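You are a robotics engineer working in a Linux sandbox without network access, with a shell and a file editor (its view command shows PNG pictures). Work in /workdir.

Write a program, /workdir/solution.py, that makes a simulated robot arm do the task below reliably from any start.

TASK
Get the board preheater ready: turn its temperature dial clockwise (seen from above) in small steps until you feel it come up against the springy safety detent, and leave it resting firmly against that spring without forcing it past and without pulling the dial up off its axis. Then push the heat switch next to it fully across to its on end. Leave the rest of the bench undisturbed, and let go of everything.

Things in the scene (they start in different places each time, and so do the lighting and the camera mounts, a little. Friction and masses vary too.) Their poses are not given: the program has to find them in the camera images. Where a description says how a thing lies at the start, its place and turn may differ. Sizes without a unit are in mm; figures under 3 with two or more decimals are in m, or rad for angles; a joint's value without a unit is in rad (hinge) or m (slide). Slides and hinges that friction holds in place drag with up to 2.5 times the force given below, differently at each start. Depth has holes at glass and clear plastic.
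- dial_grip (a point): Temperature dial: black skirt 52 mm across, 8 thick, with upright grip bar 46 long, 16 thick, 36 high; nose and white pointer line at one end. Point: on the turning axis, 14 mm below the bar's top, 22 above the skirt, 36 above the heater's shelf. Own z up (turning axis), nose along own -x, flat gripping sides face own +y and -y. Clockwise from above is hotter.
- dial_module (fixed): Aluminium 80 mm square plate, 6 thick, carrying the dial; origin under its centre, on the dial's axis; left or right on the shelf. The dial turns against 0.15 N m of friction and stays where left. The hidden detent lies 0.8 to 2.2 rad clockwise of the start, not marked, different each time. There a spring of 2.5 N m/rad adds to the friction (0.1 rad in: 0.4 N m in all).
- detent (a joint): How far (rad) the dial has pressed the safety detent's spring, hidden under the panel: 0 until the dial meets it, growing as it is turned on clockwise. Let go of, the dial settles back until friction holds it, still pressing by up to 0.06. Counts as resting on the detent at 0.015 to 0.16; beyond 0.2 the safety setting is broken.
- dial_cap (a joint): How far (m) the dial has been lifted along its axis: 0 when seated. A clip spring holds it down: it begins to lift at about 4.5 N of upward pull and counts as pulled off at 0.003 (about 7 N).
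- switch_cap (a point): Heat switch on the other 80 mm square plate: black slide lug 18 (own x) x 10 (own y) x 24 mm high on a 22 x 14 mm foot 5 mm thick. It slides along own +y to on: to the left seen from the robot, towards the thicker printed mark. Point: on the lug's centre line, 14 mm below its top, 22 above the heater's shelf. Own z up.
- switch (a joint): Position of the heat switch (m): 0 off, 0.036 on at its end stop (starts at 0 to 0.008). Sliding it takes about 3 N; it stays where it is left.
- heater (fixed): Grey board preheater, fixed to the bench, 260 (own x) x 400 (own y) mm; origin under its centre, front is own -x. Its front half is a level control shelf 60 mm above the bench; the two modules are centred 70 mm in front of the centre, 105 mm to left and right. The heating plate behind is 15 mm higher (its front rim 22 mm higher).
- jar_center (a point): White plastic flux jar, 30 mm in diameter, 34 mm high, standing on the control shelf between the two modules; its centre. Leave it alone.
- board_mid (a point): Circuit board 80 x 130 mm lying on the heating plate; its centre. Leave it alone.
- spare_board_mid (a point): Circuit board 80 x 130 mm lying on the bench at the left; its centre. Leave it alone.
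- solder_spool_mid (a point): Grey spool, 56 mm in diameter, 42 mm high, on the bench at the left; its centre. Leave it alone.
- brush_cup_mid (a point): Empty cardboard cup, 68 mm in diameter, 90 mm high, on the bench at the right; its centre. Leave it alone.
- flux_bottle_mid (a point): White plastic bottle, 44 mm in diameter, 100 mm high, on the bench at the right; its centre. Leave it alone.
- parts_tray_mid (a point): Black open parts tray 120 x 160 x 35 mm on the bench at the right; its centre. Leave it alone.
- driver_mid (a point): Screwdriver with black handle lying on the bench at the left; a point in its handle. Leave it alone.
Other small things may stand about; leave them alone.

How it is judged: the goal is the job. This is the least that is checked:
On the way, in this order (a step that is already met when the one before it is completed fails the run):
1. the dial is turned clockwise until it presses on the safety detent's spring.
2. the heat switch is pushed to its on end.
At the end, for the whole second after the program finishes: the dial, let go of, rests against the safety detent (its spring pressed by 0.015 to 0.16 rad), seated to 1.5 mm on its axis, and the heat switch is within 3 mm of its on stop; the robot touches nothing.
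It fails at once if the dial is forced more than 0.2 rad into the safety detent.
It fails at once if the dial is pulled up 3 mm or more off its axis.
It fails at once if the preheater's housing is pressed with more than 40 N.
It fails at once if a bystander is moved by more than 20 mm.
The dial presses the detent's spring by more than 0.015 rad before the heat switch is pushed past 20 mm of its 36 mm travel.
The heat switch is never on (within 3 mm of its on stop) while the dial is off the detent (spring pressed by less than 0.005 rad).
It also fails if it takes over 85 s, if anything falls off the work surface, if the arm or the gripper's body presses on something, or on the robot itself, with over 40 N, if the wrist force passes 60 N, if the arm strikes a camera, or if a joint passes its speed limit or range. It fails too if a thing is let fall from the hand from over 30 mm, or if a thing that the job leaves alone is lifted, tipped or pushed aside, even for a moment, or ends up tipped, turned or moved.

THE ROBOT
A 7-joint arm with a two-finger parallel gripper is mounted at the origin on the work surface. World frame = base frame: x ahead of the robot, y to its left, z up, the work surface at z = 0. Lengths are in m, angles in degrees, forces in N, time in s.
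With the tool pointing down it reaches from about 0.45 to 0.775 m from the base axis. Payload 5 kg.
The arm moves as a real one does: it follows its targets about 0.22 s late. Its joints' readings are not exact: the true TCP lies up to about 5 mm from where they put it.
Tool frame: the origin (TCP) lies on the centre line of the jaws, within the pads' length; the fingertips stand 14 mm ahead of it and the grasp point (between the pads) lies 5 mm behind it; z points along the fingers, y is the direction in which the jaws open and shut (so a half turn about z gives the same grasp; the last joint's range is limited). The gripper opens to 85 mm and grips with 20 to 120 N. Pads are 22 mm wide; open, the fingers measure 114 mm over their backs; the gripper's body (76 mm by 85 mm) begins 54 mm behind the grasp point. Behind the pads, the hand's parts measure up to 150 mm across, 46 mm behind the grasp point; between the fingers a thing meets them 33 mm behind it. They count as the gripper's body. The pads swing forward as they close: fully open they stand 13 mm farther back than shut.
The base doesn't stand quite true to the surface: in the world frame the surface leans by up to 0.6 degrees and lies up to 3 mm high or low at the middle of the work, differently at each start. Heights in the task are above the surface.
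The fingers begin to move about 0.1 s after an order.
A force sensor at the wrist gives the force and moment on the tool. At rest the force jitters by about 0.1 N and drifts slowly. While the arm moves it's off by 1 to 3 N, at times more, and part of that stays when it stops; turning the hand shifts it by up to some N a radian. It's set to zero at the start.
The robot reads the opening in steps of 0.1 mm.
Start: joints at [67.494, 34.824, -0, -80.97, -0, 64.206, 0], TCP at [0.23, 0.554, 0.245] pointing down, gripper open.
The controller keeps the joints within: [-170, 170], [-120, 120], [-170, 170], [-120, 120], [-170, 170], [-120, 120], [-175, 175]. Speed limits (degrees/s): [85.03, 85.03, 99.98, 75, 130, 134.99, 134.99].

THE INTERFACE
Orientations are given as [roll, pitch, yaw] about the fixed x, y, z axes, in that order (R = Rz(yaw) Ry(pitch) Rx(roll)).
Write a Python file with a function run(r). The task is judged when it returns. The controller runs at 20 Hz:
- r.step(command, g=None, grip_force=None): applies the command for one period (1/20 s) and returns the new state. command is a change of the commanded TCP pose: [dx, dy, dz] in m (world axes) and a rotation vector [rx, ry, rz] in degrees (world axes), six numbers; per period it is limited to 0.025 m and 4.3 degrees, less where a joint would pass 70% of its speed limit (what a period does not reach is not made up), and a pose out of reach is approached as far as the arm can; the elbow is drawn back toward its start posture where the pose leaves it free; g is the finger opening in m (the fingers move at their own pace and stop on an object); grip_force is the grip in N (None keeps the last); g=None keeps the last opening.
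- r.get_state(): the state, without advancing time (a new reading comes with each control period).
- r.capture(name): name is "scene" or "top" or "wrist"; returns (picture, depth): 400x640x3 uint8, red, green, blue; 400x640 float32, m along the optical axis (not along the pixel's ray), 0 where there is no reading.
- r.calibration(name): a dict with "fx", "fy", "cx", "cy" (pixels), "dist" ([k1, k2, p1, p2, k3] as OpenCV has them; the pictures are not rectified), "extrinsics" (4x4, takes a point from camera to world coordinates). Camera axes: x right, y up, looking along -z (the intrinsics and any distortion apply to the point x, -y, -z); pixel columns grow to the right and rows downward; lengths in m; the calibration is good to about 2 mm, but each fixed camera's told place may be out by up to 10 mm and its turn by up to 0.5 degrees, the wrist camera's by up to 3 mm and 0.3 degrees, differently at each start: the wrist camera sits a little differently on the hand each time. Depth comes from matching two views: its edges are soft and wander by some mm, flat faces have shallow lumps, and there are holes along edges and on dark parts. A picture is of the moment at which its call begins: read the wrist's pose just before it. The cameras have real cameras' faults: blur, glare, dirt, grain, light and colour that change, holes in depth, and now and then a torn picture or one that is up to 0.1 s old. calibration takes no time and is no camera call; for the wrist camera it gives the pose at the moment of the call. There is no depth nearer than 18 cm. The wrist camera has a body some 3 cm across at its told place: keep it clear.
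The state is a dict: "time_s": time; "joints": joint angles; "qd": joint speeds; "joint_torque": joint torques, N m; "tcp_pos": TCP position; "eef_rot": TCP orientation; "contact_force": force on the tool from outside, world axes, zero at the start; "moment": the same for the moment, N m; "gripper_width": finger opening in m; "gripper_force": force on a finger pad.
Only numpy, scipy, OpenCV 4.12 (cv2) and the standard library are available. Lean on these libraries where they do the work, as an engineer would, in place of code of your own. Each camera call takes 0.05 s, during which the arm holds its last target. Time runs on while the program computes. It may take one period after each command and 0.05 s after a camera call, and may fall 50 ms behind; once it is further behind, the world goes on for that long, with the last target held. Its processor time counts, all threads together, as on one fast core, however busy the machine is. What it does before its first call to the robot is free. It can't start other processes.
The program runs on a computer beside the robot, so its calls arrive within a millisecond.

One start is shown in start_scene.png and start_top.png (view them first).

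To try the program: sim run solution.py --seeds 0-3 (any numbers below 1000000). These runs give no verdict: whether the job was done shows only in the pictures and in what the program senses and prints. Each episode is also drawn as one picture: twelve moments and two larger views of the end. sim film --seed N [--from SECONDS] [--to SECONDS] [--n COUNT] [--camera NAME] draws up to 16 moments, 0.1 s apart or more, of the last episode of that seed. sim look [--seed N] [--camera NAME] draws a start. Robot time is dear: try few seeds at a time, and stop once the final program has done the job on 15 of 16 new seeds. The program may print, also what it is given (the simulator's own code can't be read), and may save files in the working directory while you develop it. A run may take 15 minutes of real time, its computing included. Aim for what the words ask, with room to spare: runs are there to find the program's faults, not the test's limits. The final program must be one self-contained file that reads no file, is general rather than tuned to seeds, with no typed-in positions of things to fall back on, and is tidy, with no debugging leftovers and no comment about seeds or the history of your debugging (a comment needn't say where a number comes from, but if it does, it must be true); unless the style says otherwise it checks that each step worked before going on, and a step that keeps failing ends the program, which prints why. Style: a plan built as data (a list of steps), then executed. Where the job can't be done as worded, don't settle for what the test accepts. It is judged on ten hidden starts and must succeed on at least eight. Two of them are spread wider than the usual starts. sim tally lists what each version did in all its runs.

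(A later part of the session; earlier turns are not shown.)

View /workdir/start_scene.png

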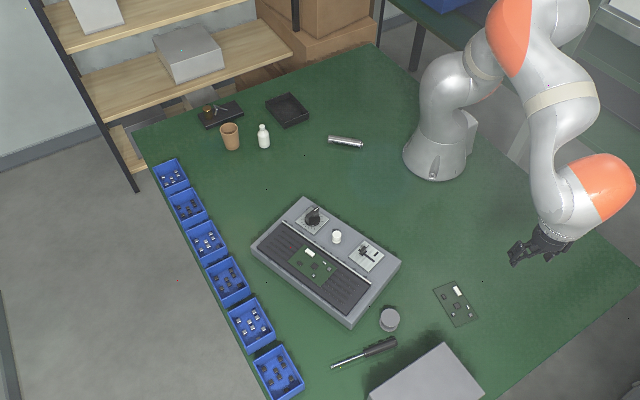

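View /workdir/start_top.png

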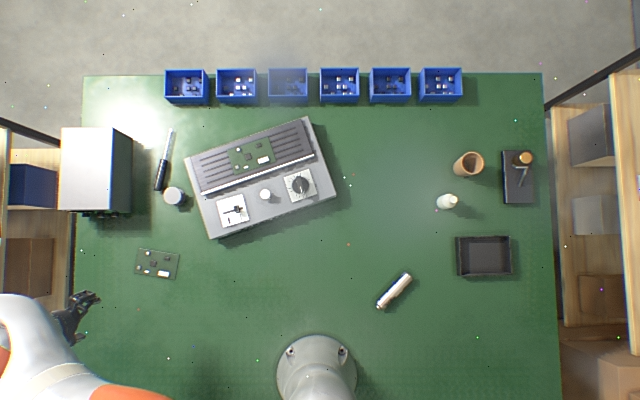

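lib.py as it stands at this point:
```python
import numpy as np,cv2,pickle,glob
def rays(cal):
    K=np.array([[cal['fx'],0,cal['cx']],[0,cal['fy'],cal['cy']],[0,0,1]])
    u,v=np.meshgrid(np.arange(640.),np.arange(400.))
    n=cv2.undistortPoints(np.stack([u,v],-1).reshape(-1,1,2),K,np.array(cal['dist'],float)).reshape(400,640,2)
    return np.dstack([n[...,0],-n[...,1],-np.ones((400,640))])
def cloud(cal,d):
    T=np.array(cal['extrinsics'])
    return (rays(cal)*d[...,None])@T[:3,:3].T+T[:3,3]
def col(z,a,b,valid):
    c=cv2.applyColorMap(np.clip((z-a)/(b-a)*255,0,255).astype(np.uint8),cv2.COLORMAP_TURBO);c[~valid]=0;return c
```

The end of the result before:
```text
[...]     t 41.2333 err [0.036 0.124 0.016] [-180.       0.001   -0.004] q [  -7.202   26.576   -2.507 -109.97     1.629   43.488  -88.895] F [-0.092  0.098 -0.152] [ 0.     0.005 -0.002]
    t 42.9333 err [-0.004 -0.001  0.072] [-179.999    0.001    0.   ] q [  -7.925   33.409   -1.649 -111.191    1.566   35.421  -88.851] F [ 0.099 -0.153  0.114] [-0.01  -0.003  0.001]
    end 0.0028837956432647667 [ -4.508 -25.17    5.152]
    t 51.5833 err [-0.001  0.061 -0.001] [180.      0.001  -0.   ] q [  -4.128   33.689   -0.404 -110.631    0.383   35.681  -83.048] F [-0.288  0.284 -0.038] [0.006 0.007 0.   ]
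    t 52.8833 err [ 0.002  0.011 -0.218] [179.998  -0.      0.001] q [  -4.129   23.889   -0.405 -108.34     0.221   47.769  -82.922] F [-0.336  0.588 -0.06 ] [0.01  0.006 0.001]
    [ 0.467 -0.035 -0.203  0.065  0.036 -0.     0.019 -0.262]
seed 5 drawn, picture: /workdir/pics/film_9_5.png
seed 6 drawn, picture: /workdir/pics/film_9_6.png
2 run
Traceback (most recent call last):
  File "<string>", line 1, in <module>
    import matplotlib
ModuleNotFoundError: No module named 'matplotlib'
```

```bash
cd /workdir; cat > plot.py <<'E'
import numpy as np,cv2
def panel(series,title,W=1400,H=190):
    im=np.full((H,W,3),255,np.uint8);a=np.array(series,float);lo,hi=a.min(),a.max()+1e-9
    for s,c in zip(a,[(0,0,220),(0,150,0),(220,0,0),(0,0,0)]):
        cv2.polylines(im,[np.c_[np.linspace(0,W-1,len(s)),H-8-(s-lo)/(hi-lo)*(H-25)].astype(np.int32)],False,c,1,cv2.LINE_AA)
    cv2.putText(im,f'{title} [{lo:.3f},{hi:.3f}] n={a.shape[1]}',(5,13),0,.5,(0,0,0));im[-1]=0;return im
E
python3 - <<'E'
from lib import *;from plot import *
np.set_printoptions(precision=3,suppress=True,linewidth=200)
R=[]
for f in sorted(glob.glob('d/p2*')):
    o=pickle.load(open(f,'rb'));m=o['mark'];L=o['log'][m['grip']-3:m['stop']+30]
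    g=lambda k:np.array([l[k] for l in L])
    R+=[panel(g('contact_force').T,'F'),panel([g('moment')[:,2]],'Mz'),panel((g('cp')-g('cp')[0]).T*1e3,'cmd mm'),panel([np.unwrap(np.radians(g('eef_rot')[:,2]))-g('cy')],'yaw lag')]
    print(g('gripper_width')[::12]*1e3,g('gripper_force')[::12])
    L=o['log'][m['push']:];S=o['S'];ax=np.array([-np.sin(S[2]),np.cos(S[2])])
    n=np.argmax(abs(g('contact_force')[:,1]))
    print(np.c_[(g('cp')[:,:2]-S[:2])@ax*1e3,(g('tcp_pos')[:,:2]-S[:2])@ax*1e3,g('contact_force')][np.r_[10:n-14:10,n-14:n+2]])
cv2.imwrite('m.png',np.vstack(R))
E
```

View /workdir/m.png

View /workdir/pics/film_9_6.png

```text
[45.012 15.367 15.367 15.367 15.367 15.367 15.367 15.367 15.367 15.367 15.367 15.367 15.367 15.367 15.367 15.367 15.367 15.367 15.367 15.367 15.367 15.367 15.367 15.367 15.367 15.367 15.367 15.367
 21.296 45.012] [ 0.    45.341 44.589 44.697 44.752 44.713 44.717 44.744 44.767 44.727 44.736 44.759 44.73  44.757 44.763 44.775 44.749 44.751 44.786 44.789 44.773 44.818 44.814 44.769 44.783 44.789 44.821 44.871
  0.     0.   ]
[[-35.837 -37.078   0.638  -1.277   0.108]
 [-32.837 -34.091   0.507  -1.166   0.215]
 [-29.837 -31.09    0.571  -1.054   0.202]
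 [-26.837 -28.517   0.462  -7.182   1.308]
 [-23.837 -25.516  -0.131  -7.253   2.072]
 [-20.837 -22.514  -0.037  -7.054   2.646]
 [-17.837 -19.514  -0.264  -6.876   3.038]
 [-14.837 -16.513  -0.278  -7.079   4.029]
 [-11.837 -13.511  -0.68   -7.278   4.883]
 [ -8.837 -10.51   -1.067  -7.357   5.352]
 [ -5.837  -7.508  -1.189  -7.375   6.142]
 [ -2.837  -4.504  -1.672  -7.391   7.077]
 [  0.163  -1.505  -1.266  -7.109   6.797]
 [  2.863   1.198  -0.977  -7.148   6.141]
 [  3.163   1.495  -1.039  -7.12    6.519]
 [  3.463   1.798  -1.244  -6.994   6.496]
 [  3.763   2.097  -1.174  -7.123   6.659]
 [  4.063   2.282  -1.409 -11.471   7.979]
 [  4.363   2.371  -1.542 -14.185   8.357]
 [  4.363   2.465  -1.575 -17.334   9.089]
 [  4.363   2.544  -1.794 -19.91    9.06 ]
 [  4.363   2.597  -1.89  -21.635   9.474]
 [  4.363   2.636  -1.972 -22.66    9.914]
 [  4.363   2.659  -2.125 -23.427   9.837]
 [  4.363   2.674  -1.903 -23.705   9.774]
 [  4.363   2.682  -2.09  -24.087   9.808]
 [  4.363   2.69   -2.165 -24.418   9.973]
 [  3.665   2.69   -2.069 -24.507   9.996]
 [  2.13    2.635  -2.029 -23.648   9.855]]
[45.012 15.246 15.246 15.246 15.246 15.246 15.246 15.246 15.246 15.246 15.246 15.246 15.246 15.246 15.246 15.246 15.246 15.246 15.246 15.246 15.246 15.246 15.246 15.246 15.246 15.246 15.246 15.246
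 15.246 45.012 45.012] [ 0.    46.217 45.723 45.723 45.62  45.592 45.618 45.621 45.614 45.675 45.653 45.627 45.662 45.646 45.627 45.644 45.673 45.694 45.662 45.65  45.661 45.67  45.656 45.647 45.661 45.609 45.733 45.757
 45.816  0.     0.   ]
[[-37.266 -38.508   0.211  -0.142   0.079]
 [-34.266 -35.518  -0.029   0.08    0.145]
 [-31.266 -32.524  -0.163   0.171  -0.116]
 [-28.266 -29.843  -1.536  -5.667   1.   ]
 [-25.266 -26.844  -1.163  -5.304   0.84 ]
 [-22.266 -23.843  -1.245  -5.147   0.771]
 [-19.266 -20.844  -1.198  -5.541   1.167]
 [-16.266 -17.843  -1.118  -5.702   0.941]
 [-13.266 -14.841  -0.956  -5.364   1.012]
 [-10.266 -11.851  -0.588  -5.51    1.34 ]
 [ -7.266  -8.837  -1.045  -5.104   1.398]
 [ -4.266  -5.85   -0.824  -5.388   1.04 ]
 [ -1.266  -2.86   -1.026  -5.461   1.302]
 [  1.734   0.157  -0.811  -5.377   0.98 ]
 [  2.634   1.056  -0.758  -5.292   1.283]
 [  2.934   1.358  -0.826  -5.325   1.125]
 [  3.234   1.654  -0.801  -5.387   0.979]
 [  3.534   1.958  -0.751  -5.225   1.466]
 [  3.834   2.256  -0.549  -5.326   1.098]
 [  4.134   2.42   -1.567 -10.616   1.955]
 [  4.434   2.521  -2.184 -13.403   2.813]
 [  4.434   2.625  -2.684 -16.69    3.351]
 [  4.434   2.717  -3.416 -19.588   4.2  ]
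 [  4.434   2.78   -3.845 -21.714   4.452]
 [  4.434   2.823  -4.26  -23.005   4.652]
 [  4.434   2.849  -4.208 -24.013   4.981]
 [  4.434   2.867  -4.372 -24.455   4.921]
 [  4.434   2.879  -4.327 -24.656   5.019]
 [  4.434   2.884  -4.508 -25.17    5.152]
 [  3.736   2.888  -4.514 -25.115   5.141]]
```

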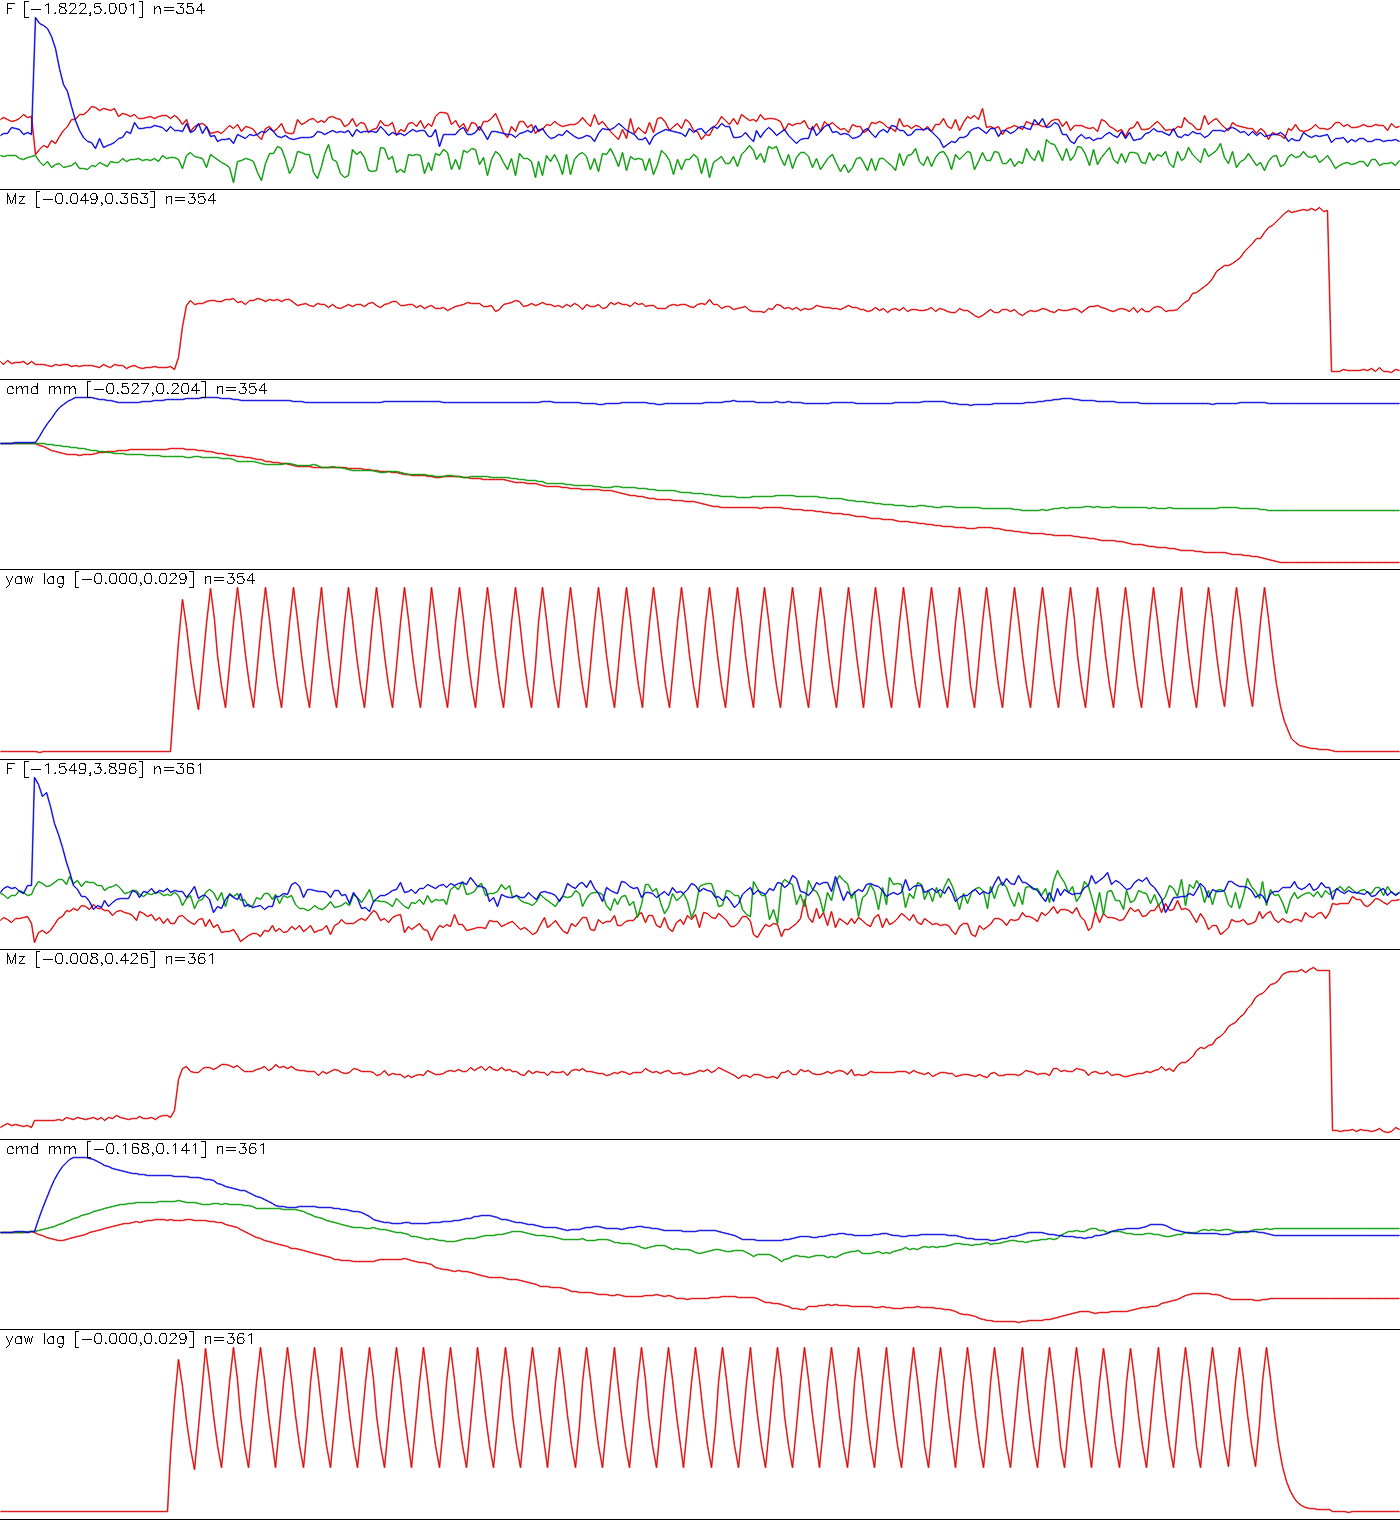

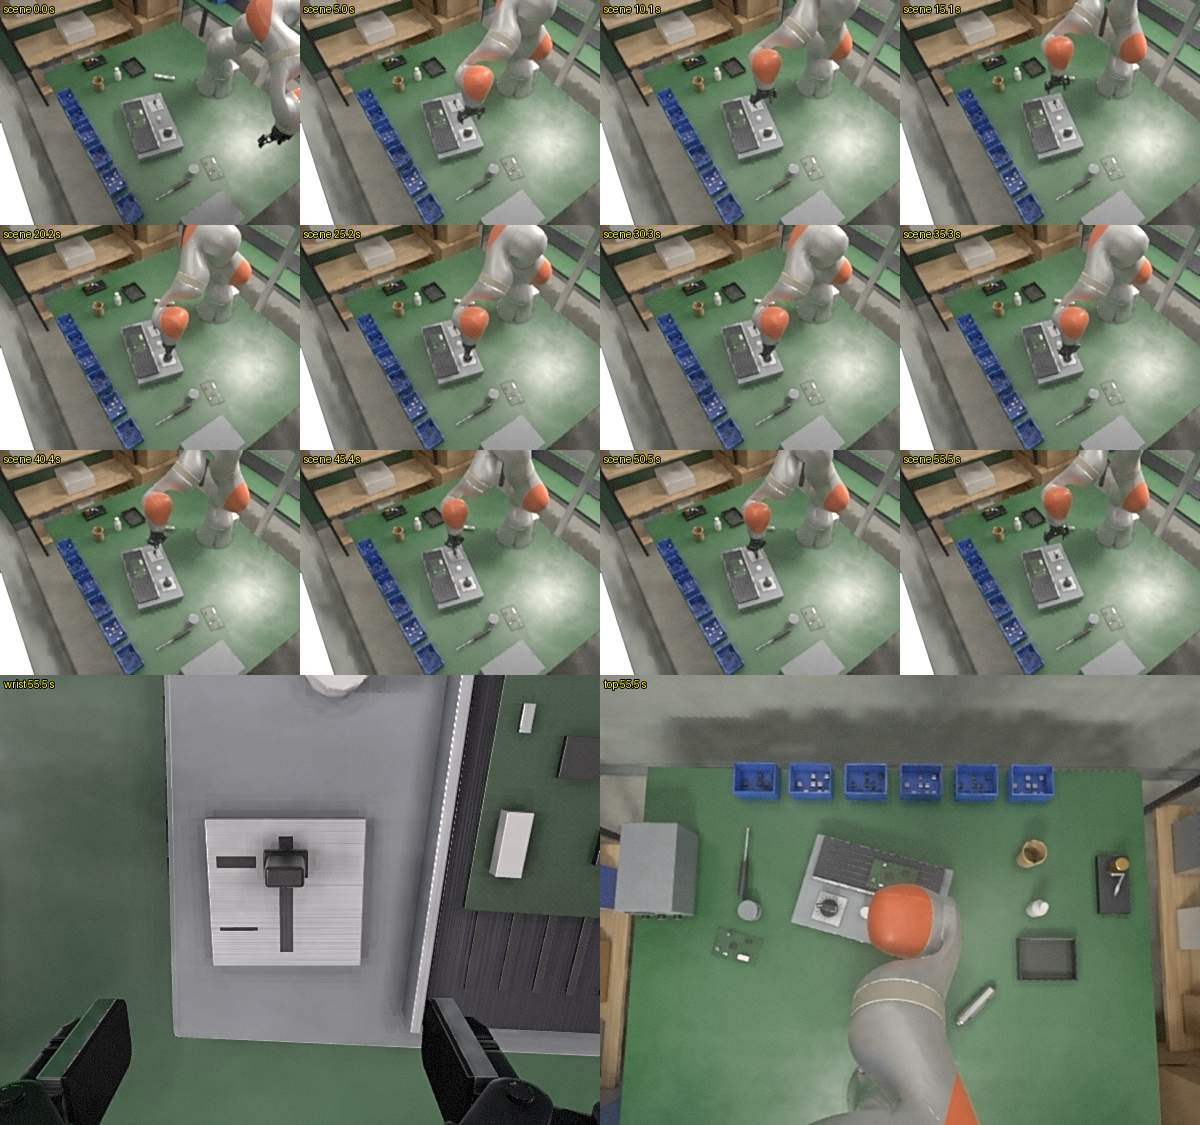

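```bash
cd /workdir; cat > solution.py <<'E'
"""Get the board preheater ready: dial against its safety detent, then heat switch on.

The top camera finds the housing and the wrist camera measures its two modules.
The detent is found by the wrist moment, the switch's end stop by the wrist force.
Units are m, rad, N and s.
"""
from dataclasses import dataclass
from typing import Callable

import cv2
import numpy as np
from scipy.optimize import least_squares
from scipy.special import expit

# The preheater. Heights are above its shelf, except the shelf's own.
HEATER_HALF = np.array([0.130, 0.200])
SHELF_HEIGHT = 0.060
MODULE_FRONT, MODULE_SIDE = 0.070, 0.105
PLATE_HALF, PLATE_HEIGHT = np.array([0.040, 0.040]), 0.006
BAR_TOP, BAR_THICKNESS = 0.050, 0.016
LUG_TOP, LUG_THICKNESS = 0.036, 0.010
SWITCH_HALF_TRAVEL = 0.018
DETENT_STIFFNESS = 2.5
DETENT_RESTING = (0.015, 0.16)

# The robot.
PERIOD = 0.05
PAD_HALF_WIDTH = 0.011
FINGERS_OPEN, FINGERS_ROUND_BAR = 0.085, 0.045
GRIP_FORCE = 40.0
YIELD_GAIN = 6e-6          # m per period for each N on the tool

# The job. Heights are those of the TCP above the shelf.
VIEW_HEIGHT, APPROACH_HEIGHT = 0.130, 0.080
GRIP_HEIGHT, PUSH_HEIGHT = 0.037, 0.034
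TURN_STEP, TURN_LIMIT = 0.03, 2.45
PRESS_FELT, PRESS_LEFT = 0.09, 0.065
SEATING_FORCE = 1.5


class StepFailed(Exception):
    """A step's check did not hold; the message says why."""


def require(condition, reason):
    if not condition:
        raise StepFailed(reason)


# ---------------------------------------------------------------- geometry

def unit(angle):
    return np.array([np.cos(angle), np.sin(angle)])


def wrap_half_turn(angle):
    return (angle + np.pi / 2) % np.pi - np.pi / 2


def bearing(point):
    return np.arctan2(point[1], point[0])


def to_frame(xy, pose):
    """World xy in the frame of pose = (x, y, yaw)."""
    return (xy - pose[:2]) @ np.array([unit(pose[2]), unit(pose[2] + np.pi / 2)]).T


def from_frame(u, v, pose):
    return pose[:2] + u * unit(pose[2]) + v * unit(pose[2] + np.pi / 2)


def fit_level(points, tolerances):
    """The nearly level plane most points lie on, as a function from xy to z."""
    require(len(points) > 300, "too little depth to fit a surface")
    design = np.c_[points[:, :2], np.ones(len(points))]
    plane = np.array([0.0, 0.0, np.median(points[:, 2])])
    for tolerance in tolerances:
        near = np.abs(points[:, 2] - design @ plane) < tolerance
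        plane = np.linalg.lstsq(design[near], points[near, 2], rcond=None)[0]
    return lambda xy: xy @ plane[:2] + plane[2]


def fit_rectangle(xy, raised, half, pose, passes):
    """Refine the pose of a raised rectangle of known size from the points near its outline.

    raised is 0 for a point on the ground and 1 on the rectangle. Each pass is
    (edge softness, width of the band used). Returns the pose and the mean misfit.
    """
    def outside(points, candidate):
        return (np.abs(to_frame(points, candidate)) - half).max(axis=1)

    for softness, band in passes:
        near = np.flatnonzero(np.abs(outside(xy, pose)) < band)
        require(len(near) > 300, "too little depth along an outline")
        near = near[::1 + len(near) // 3000]
        fit = least_squares(lambda p: expit(-outside(xy[near], p) / softness) - raised[near],
                            pose, x_scale=[1, 1, 1 / half.max()], loss="soft_l1", f_scale=0.3)
        pose = fit.x
    return pose, np.abs(fit.fun).mean()


# -------------------------------------------------------------- perception

class Camera:
    def __init__(self, robot, name):
        self.robot, self.name = robot, name
        cal = robot.calibration(name)
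        matrix = np.array([[cal["fx"], 0, cal["cx"]], [0, cal["fy"], cal["cy"]], [0, 0, 1]])
        pixels = np.dstack(np.meshgrid(np.arange(640.0), np.arange(400.0))).reshape(-1, 1, 2)
        xy = cv2.undistortPoints(pixels, matrix, np.asarray(cal["dist"], float)).reshape(400, 640, 2)
        self.rays = np.dstack([xy[..., 0], -xy[..., 1], -np.ones((400, 640))])

    def cloud(self, frames=3):
        """World points per pixel, from the median depth of several frames, and their validity."""
        pose = np.asarray(self.robot.calibration(self.name)["extrinsics"])
        stack = np.sort([self.robot.capture(self.name)[1] for _ in range(frames)], axis=0)
        readings = (stack > 0).sum(axis=0)
        middle = np.minimum(frames - readings + readings // 2, frames - 1)
        depth = np.take_along_axis(stack, middle[None], axis=0)[0]
        return (self.rays * depth[..., None]) @ pose[:3, :3].T + pose[:3, 3], depth > 0


def find_heater(points, valid):
    """The housing's pose (x, y, yaw) and the z of its shelf, from the top camera's cloud."""
    valid = valid & (np.linalg.norm(points[..., :2], axis=-1) < 1.05) & (points[..., 0] > 0.2)
    bench = fit_level(points[valid & (np.abs(points[..., 2]) < 0.025)][::7], (0.02, 0.01, 0.008))
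    height = points[..., 2] - bench(points[..., :2])
    high = valid & (height > 0.75 * SHELF_HEIGHT) & (height < SHELF_HEIGHT + BAR_TOP + 0.005)
    mask = cv2.morphologyEx(high.astype(np.uint8), cv2.MORPH_CLOSE, np.ones((3, 3), np.uint8))
    mask = cv2.morphologyEx(mask, cv2.MORPH_OPEN, cv2.getStructuringElement(cv2.MORPH_ELLIPSE, (13, 13)))
    count, labels, stats, _ = cv2.connectedComponentsWithStats(mask)
    require(count > 1, "nothing of the heater's height is on the bench")
    blob = points[high & (labels == 1 + stats[1:, cv2.CC_STAT_AREA].argmax())]
    centre, size, angle = cv2.minAreaRect(blob[:, :2].astype(np.float32))
    yaw = wrap_half_turn(np.radians(angle + (90 if size[0] > size[1] else 0)))

    xy, height = points[valid][:, :2], height[valid]
    pose, misfit = fit_rectangle(xy, np.clip(height / SHELF_HEIGHT, 0, 1), HEATER_HALF,
                                 np.r_[centre, yaw], ((0.008, 0.04), (0.003, 0.02)))
    require(misfit < 0.25, "the largest thing on the bench does not have the heater's outline")
    local = to_frame(xy, pose)
    inside = (np.abs(local) < 0.85 * HEATER_HALF).all(axis=1)
    if np.median(height[inside & (local[:, 0] < 0)]) > np.median(height[inside & (local[:, 0] > 0)]):
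        pose[2] -= np.copysign(np.pi, pose[2])   # the shelf is the lower half
    return pose, bench(pose[:2]) + SHELF_HEIGHT


@dataclass
class Module:
    pose: np.ndarray      # plate centre and yaw
    shelf_z: float
    tall: np.ndarray      # rows (u, v, height): what stands on the plate, in the plate's frame

    def top_face(self, height):
        return self.tall[np.abs(self.tall[:, 2] - height) < 0.0035, :2]

    def is_dial(self):
        return len(self.top_face(BAR_TOP)) > 150

    def bar_direction(self):
        """World direction of the dial's grip bar, up to a half turn."""
        require(self.is_dial(), "the dial's grip bar is not visible")
        outline = cv2.convexHull(self.top_face(BAR_TOP).astype(np.float32) * 1000)
        m = cv2.moments(outline)
        return self.pose[2] + 0.5 * np.arctan2(2 * m["mu11"], m["mu20"] - m["mu02"])

    def switch_position(self):
        """Travel of the switch's lug from its off end."""
        face = self.top_face(LUG_TOP)
        require(len(face) > 30, "the switch's lug is not visible")
        return np.percentile(face[:, 1], [2, 98]).mean() + SWITCH_HALF_TRAVEL


def measure_module(points, valid, guess):
    """Fit the square plate near the guessed pose in the wrist camera's cloud."""
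    points = points[valid]
    local = np.abs(to_frame(points[:, :2], guess))
    window = (local < [0.058, 0.085]).all(axis=1)
    points, aside = points[window], local[window, 1]
    shelf = fit_level(points[aside > 0.052][::3], (0.004, 0.002, 0.0015))
    xy = points[:, :2]
    height = points[:, 2] - shelf(xy)

    on_plate = (np.abs(height - PLATE_HEIGHT) < 0.002) & (aside < 0.062)
    require(on_plate.sum() > 1500, "no module plate where the heater should have one")
    centre = np.percentile(xy[on_plate], [4, 96], axis=0).mean(axis=0)
    low = np.abs(height - PLATE_HEIGHT / 2) < 0.005
    pose, misfit = fit_rectangle(xy[low], height[low] / PLATE_HEIGHT, PLATE_HALF,
                                 np.r_[centre, guess[2]], ((0.002, 0.012), (0.0007, 0.004)))
    require(misfit < 0.25, "the module plate's outline is unclear")
    local = to_frame(xy, pose)
    tall = (np.abs(local) < PLATE_HALF).all(axis=1) & (height > LUG_TOP / 2)
    return Module(pose, shelf(pose[:2]), np.c_[local[tall], height[tall]])


# ------------------------------------------------------------------ motion

class Arm:
    """Moves the downward-pointing tool and keeps track of its commanded position and yaw."""

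    def __init__(self, robot):
        self.robot = robot
        self.state = robot.get_state()
        self.position = np.array(self.state["tcp_pos"])
        self.yaw = np.radians(self.state["eef_rot"][2])
        self.opening = FINGERS_OPEN

    @property
    def force(self):
        return np.array(self.state["contact_force"])

    def step(self, shift=(0.0, 0.0, 0.0), turn=0.0):
        self.state = self.robot.step([*shift, 0.0, 0.0, np.degrees(turn)], self.opening, GRIP_FORCE)
        self.position = self.position + shift
        self.yaw += turn

    def wait(self, seconds):
        for _ in range(round(seconds / PERIOD)):
            self.step()

    def resting_force(self):
        readings = []
        for _ in range(4):
            self.step()
            readings.append(self.force)
        return np.mean(readings, axis=0)

    def move(self, xy, z, yaw=None, speed=0.2, turn_speed=1.4):
        """Go to a pose through free space, round the base, and check that the arm got there."""
        yaw = self.yaw if yaw is None else yaw
        for _ in range(2):
            self._sweep(np.r_[xy, z], yaw, speed, turn_speed)
            self.wait(0.5)
            miss = self.state["tcp_pos"] - self.position
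            yaw_miss = wrap_half_turn(np.radians(self.state["eef_rot"][2]) - self.yaw)
            if np.linalg.norm(miss) < 0.001 and abs(yaw_miss) < 0.01:
                return
            self.position, self.yaw = self.position + miss, self.yaw + yaw_miss
        raise StepFailed(f"the arm cannot reach {np.round(np.r_[xy, z], 3)}")

    def _sweep(self, target, yaw, speed, turn_speed):
        start = np.array([np.hypot(*self.position[:2]), bearing(self.position), self.position[2], self.yaw])
        end = np.array([np.hypot(*target[:2]), bearing(target), target[2], yaw])
        seconds = max(np.linalg.norm(target - self.position) / speed, abs(yaw - self.yaw) / turn_speed)
        periods = int(1.3 * seconds / PERIOD) + 4
        phase = (np.arange(periods) + 0.5) / periods
        pace = np.minimum(np.minimum(phase, 1 - phase), 0.22)
        force_before = self.force
        for share in np.cumsum(pace) / pace.sum():
            radius, angle, z, heading = start + share * (end - start)
            self.step(np.r_[radius * unit(angle), z] - self.position, heading - self.yaw)
            if np.linalg.norm(self.force) > np.linalg.norm(force_before) + 12:
                self.step(self.state["tcp_pos"] - self.position)
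                raise StepFailed("the hand met something on its way")

    def yaw_along(self, direction, xy, lowest=-2.6, highest=2.6):
        """The nearest hand yaw parallel to direction, within limits about the bearing of xy."""
        options = direction + np.pi * np.arange(-3, 4)
        options = options[(options - bearing(xy) >= lowest) & (options - bearing(xy) <= highest)]
        return options[np.abs(options - self.yaw).argmin()]


class DialHold:
    """Holds the dial softly: yields to side forces and keeps the dial pressed on its seat."""

    def __init__(self, arm):
        self.arm = arm
        self.wanted_force = arm.resting_force() + [0.0, 0.0, SEATING_FORCE]
        self.ceiling = arm.position[2] + 0.0008

    def step(self, turn=0.0):
        load = self.arm.force - self.wanted_force
        require(np.linalg.norm(load) < 30, "the hand is straining against the dial")
        shift = np.clip(YIELD_GAIN * load, -2e-4, 2e-4)
        shift[2] = min(shift[2], self.ceiling - self.arm.position[2])
        self.arm.step(shift, turn)
        return self.arm.state["moment"][2]

    def turn(self, clockwise, pause):
        """Turn by one small step, pause, and return the moment resisting it."""
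        for _ in range(3):
            self.step(-clockwise / 3)
        return np.mean([self.step() for _ in range(round(pause / PERIOD))][-2:])


# ----------------------------------------------------------------- the job

class Job:
    """The plan's actions and what they learn about the scene."""

    def __init__(self, robot):
        self.arm = Arm(robot)
        self.top, self.wrist = Camera(robot, "top"), Camera(robot, "wrist")
        self.heater = self.shelf_z = None
        self.modules = []
        self.dial = self.switch = None
        self.hold = self.detent_direction = None

    def view(self, pose, yaw):
        self.arm.opening = FINGERS_OPEN
        self.arm.move(pose[:2], self.shelf_z + VIEW_HEIGHT, yaw)
        return measure_module(*self.wrist.cloud(), pose)

    def withdraw(self):
        """Let go of whatever is held and rise clear of the controls."""
        arm = self.arm
        if self.hold:
            arm.opening, self.hold = FINGERS_ROUND_BAR, None
            arm.wait(0.8)
            require(arm.state["gripper_width"] > BAR_THICKNESS + 0.015, "the fingers did not open")
        if self.shelf_z is not None and arm.position[2] < self.shelf_z + APPROACH_HEIGHT:
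            arm.move(arm.position[:2], self.shelf_z + APPROACH_HEIGHT + 0.02, speed=0.12)

    def locate_heater(self):
        self.heater, self.shelf_z = find_heater(*self.top.cloud())
        return f"at {np.round(self.heater[:2], 3)}, turned {np.degrees(self.heater[2]):.0f} deg"

    def survey_module(self, side):
        """Two views half a turn apart, so that the camera's mounting error cancels."""
        guess = np.r_[from_frame(-MODULE_FRONT, side * MODULE_SIDE, self.heater), self.heater[2]]
        across = bearing(guess) + side * np.pi / 2
        first = self.view(guess, across)
        second = self.view(first.pose, across - side * np.pi)
        gap = np.linalg.norm(first.pose[:2] - second.pose[:2])
        require(gap < 0.014 and abs(first.pose[2] - second.pose[2]) < 0.05, "the two views disagree")
        module = Module((first.pose + second.pose) / 2, (first.shelf_z + second.shelf_z) / 2,
                        np.vstack([first.tall, second.tall]))
        self.modules.append(module)
        return f"{'dial' if module.is_dial() else 'switch'} at {np.round(module.pose[:2], 3)}"

    def identify_controls(self):
        self.switch, self.dial = sorted(self.modules, key=Module.is_dial)
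        require(self.dial.is_dial() and not self.switch.is_dial(), "cannot tell the dial from the switch")
        return f"bar at {np.degrees(self.dial.bar_direction()):.0f} deg"

    def grip_dial(self):
        arm, axis = self.arm, self.dial.pose[:2]
        # The yaw limits leave the last joint room for the whole clockwise turn.
        yaw = arm.yaw_along(self.dial.bar_direction(), axis, lowest=-0.42, highest=2.74)
        arm.opening = FINGERS_ROUND_BAR
        arm.move(axis, self.dial.shelf_z + APPROACH_HEIGHT + 0.01, yaw)
        arm.move(axis, self.dial.shelf_z + GRIP_HEIGHT, speed=0.06)
        self.hold = DialHold(arm)
        arm.opening = 0.0
        for _ in range(30):
            self.hold.step()
        width = arm.state["gripper_width"]
        require(abs(width - BAR_THICKNESS) < 0.003, f"the fingers shut to {width * 1000:.1f} mm, not on the bar")
        return f"fingers at {width * 1000:.1f} mm"

    def turn_to_detent(self):
        """Step clockwise until the moment stands above plain friction by the spring's share."""
        arm, start = self.arm, self.arm.yaw
        angles, moments, press = [], [], 0.0
        while press < PRESS_FELT - 0.008:
            require(start - arm.yaw < TURN_LIMIT, "no detent was felt within the dial's range")
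            moment = self.hold.turn(min(TURN_STEP, PRESS_FELT - press), 0.35 if press > 0.015 else 0.2)
            angles.append(start - arm.yaw)
            moments.append(moment)
            behind = angles[-1] - np.array(angles)
            free_running = np.array(moments)[(behind > 0.14) & (behind < 0.44)]
            if len(free_running) >= 5:
                press = (moment - np.median(free_running)) / DETENT_STIFFNESS
        self.detent_direction = arm.yaw + press
        # Easing back to where friction holds the spring keeps the dial from snapping back on release.
        self.hold.turn(PRESS_LEFT - press, 0.4)
        return f"met after {angles[-1] - press:.2f} rad, pressed by {press:.3f} rad"

    def check_dial(self):
        seen = self.view(self.dial.pose, self.arm.yaw)
        press = wrap_half_turn(self.detent_direction - seen.bar_direction())
        require(DETENT_RESTING[0] < press < DETENT_RESTING[1], f"the dial rests {press:.3f} rad into the detent")
        return f"rests {press:.3f} rad into the detent"

    def push_switch(self):
        """Push the lug with the edge of the shut fingers until the end stop is felt."""
        arm, plate = self.arm, self.switch.pose
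        towards_on = np.r_[unit(plate[2] + np.pi / 2), 0.0]
        standoff = LUG_THICKNESS / 2 + PAD_HALF_WIDTH
        at_stop = SWITCH_HALF_TRAVEL - standoff
        start = from_frame(0.0, -SWITCH_HALF_TRAVEL - standoff - 0.006, plate)
        arm.opening = 0.0
        arm.move(start, self.switch.shelf_z + APPROACH_HEIGHT + 0.01, arm.yaw_along(plate[2] + np.pi / 2, start))
        arm.move(start, self.switch.shelf_z + PUSH_HEIGHT, speed=0.06)

        unloaded = arm.resting_force()
        sliding, limit, resistance = [], 16.0, 0.0
        while resistance < limit and (to_go := at_stop - to_frame(arm.position[:2], plate)[1]) > -0.005:
            load = arm.force - unloaded
            speed = 0.012 if to_go > 0.003 else 0.003
            arm.step(towards_on * speed * PERIOD + [0.0, 0.0, YIELD_GAIN * load[2]])
            resistance = (unloaded - arm.force) @ towards_on
            if 0.003 < to_go < 0.015:
                sliding.append(resistance)
            elif sliding:
                limit = np.median(sliding) + 5.0
        short = at_stop - to_frame(np.array(arm.state["tcp_pos"][:2]), plate)[1]
        for _ in range(4):
            arm.step(-0.0015 * towards_on)
        arm.wait(0.3)
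        require(resistance >= limit, "no end stop was felt")
        require(short < 0.003, f"the switch stuck {short * 1000:.1f} mm short of its end")
        return f"stop felt with {resistance:.1f} N, {-short * 1000:+.1f} mm from where expected"

    def check_switch(self):
        travel = self.view(self.switch.pose, self.arm.yaw).switch_position()
        require(travel > 2 * SWITCH_HALF_TRAVEL - 0.003, f"the switch stands at {travel * 1000:.1f} mm")
        return f"stands at {travel * 1000:.1f} mm"


@dataclass(frozen=True)
class Step:
    name: str
    action: Callable
    args: tuple = ()
    attempts: int = 2


# The turn is tried only once: begun again on the spring, it would take the spring for friction.
PLAN = [
    Step("locate the heater", Job.locate_heater, attempts=3),
    Step("survey the left module", Job.survey_module, (+1,)),
    Step("survey the right module", Job.survey_module, (-1,)),
    Step("identify the controls", Job.identify_controls, attempts=1),
    Step("grip the dial", Job.grip_dial),
    Step("turn the dial to the detent", Job.turn_to_detent, attempts=1),
    Step("let go of the dial", Job.withdraw),
    Step("check the dial", Job.check_dial, attempts=3),
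    Step("push the switch on", Job.push_switch),
    Step("leave the switch", Job.withdraw),
    Step("check the switch", Job.check_switch, attempts=3),
]


def execute(job, step):
    """Carry out one step, drawing clear after each failed attempt. True if it worked."""
    for attempt in range(1, step.attempts + 1):
        try:
            print(f"{step.name}: {step.action(job, *step.args) or 'done'}")
            return True
        except StepFailed as failure:
            print(f"{step.name}: attempt {attempt} failed: {failure}")
        try:
            job.withdraw()
        except StepFailed as failure:
            print(f"could not draw clear: {failure}")
            break
    return False


def run(r):
    job = Job(r)
    for step in PLAN:
        if not execute(job, step):
            print(f"Stopped: could not {step.name}.")
            return
    print("The preheater is ready.")
E
cat > off.py <<'E'
import solution as S,numpy as np,pickle,glob,time
np.set_printoptions(precision=4,suppress=True)
class R:
    def __init__(s,cal,fr): s.c=cal;s.f=list(fr)
    def calibration(s,n): return s.c
    def capture(s,n): return s.f.pop(0)
cl=lambda cal,fr:S.Camera(R(cal,fr),'x').cloud()
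fr0=S.fit_rectangle
def fr(*a):
    p,m=fr0(*a);print('misfit %.2f'%m,end=' ');return p,m
S.fit_rectangle=fr
for f in sorted(glob.glob('d/p0*')): print(S.find_heater(*cl(*pickle.load(open(f,'rb'))['top'])))
rng=np.random.default_rng(0)
for f in sorted(glob.glob('d/p[12]*')):
    o=pickle.load(open(f,'rb'));print(f)
    for m,s,cal,fs in o['v']:
        M=S.measure_module(*cl(cal,fs),np.r_[m+rng.uniform(-.012,.012,2),o['a']+rng.uniform(-.1,.1)])
        print(M.pose,M.is_dial(),np.degrees(M.bar_direction()) if M.is_dial() else M.switch_position())
    if 'after' in o:
        M=S.measure_module(*cl(*o['after'][1:]),np.r_[o['after'][0]['tcp_pos'][:2],o['a']]);print('back',S.wrap_half_turn(M.bar_direction()-np.radians(o['after'][0]['eef_rot'][2])))
E
python3 off.py
```

```text
misfit 0.09 (array([ 0.582 , -0.0774, -0.0601]), np.float64(0.053386510539807794))
misfit 0.09 (array([ 0.6064, -0.034 ,  0.0592]), np.float64(0.05489357376993893))
misfit 0.08 (array([ 0.5531,  0.0507, -0.2531]), np.float64(0.060935304454717745))
misfit 0.09 (array([ 0.5928,  0.0269, -0.5135]), np.float64(0.05897501694106576))
d/p1_1799217233458664241.pkl
misfit 0.09 [ 0.5265  0.0307 -0.03  ] False 0.0038825570119543212
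misfit 0.08 [ 0.5265  0.0266 -0.0249] False 0.0030035361431659004
misfit 0.09 [ 0.5225  0.0262 -0.0245] False 0.002160364901157903
misfit 0.10 [ 0.5065 -0.182  -0.0459] True -25.749650317285433
misfit 0.09 [ 0.5111 -0.1817 -0.0472] True -24.72118332168635
misfit 0.09 [ 0.5108 -0.1776 -0.0485] True -25.49667505807663
d/p1_1799217233565719187.pkl
misfit 0.10 [ 0.5876  0.154  -0.5425] False 0.005134511077006534
misfit 0.10 [ 0.5869  0.1545 -0.5405] False 0.0048853270735788705
misfit 0.09 [ 0.5876  0.155  -0.542 ] False 0.0036997845493611722
misfit 0.10 [ 0.4857 -0.0321 -0.4573] True -32.865012828602666
misfit 0.10 [ 0.4855 -0.0325 -0.458 ] True -32.56743277096995
misfit 0.11 [ 0.4861 -0.0331 -0.4537] True -32.12096949083651
d/p1_1799217234049861913.pkl
misfit 0.10 [ 0.524   0.1708 -0.2865] True -34.64035388050079
misfit 0.10 [ 0.5218  0.1697 -0.2905] True -34.1703242377118
misfit 0.11 [ 0.5206  0.1719 -0.2846] True -35.98652773158019
misfit 0.09 [ 0.4636 -0.0342 -0.207 ] False 0.0009947409348917587
misfit 0.09 [ 0.4646 -0.0363 -0.2001] False 0.001527495820760727
misfit 0.10 [ 0.4668 -0.0354 -0.2068] False 0.002421770180346698
d/p2_1799217386780447655.pkl
misfit 0.09 [ 0.5265  0.0307 -0.0261] False 0.003628339224774634
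misfit 0.09 [ 0.5225  0.0262 -0.0261] False 0.0020728177777835748
misfit 0.09 [ 0.5066 -0.1821 -0.0464] True -26.34199391737534
misfit 0.09 [ 0.5108 -0.1776 -0.0453] True -26.010291064040995
misfit 0.10 back 0.051587906955678164
d/p2_1799217388936811187.pkl
misfit 0.10 [ 0.5235  0.171  -0.2892] True -34.95671765114024
misfit 0.11 [ 0.5204  0.1719 -0.2832] True -35.55019740384758
misfit 0.09 [ 0.4635 -0.0341 -0.2039] False 0.0006376241351257091
misfit 0.10 [ 0.4669 -0.0353 -0.2047] False 0.0022165695900862523
misfit 0.10 back 0.06640518523033556
```

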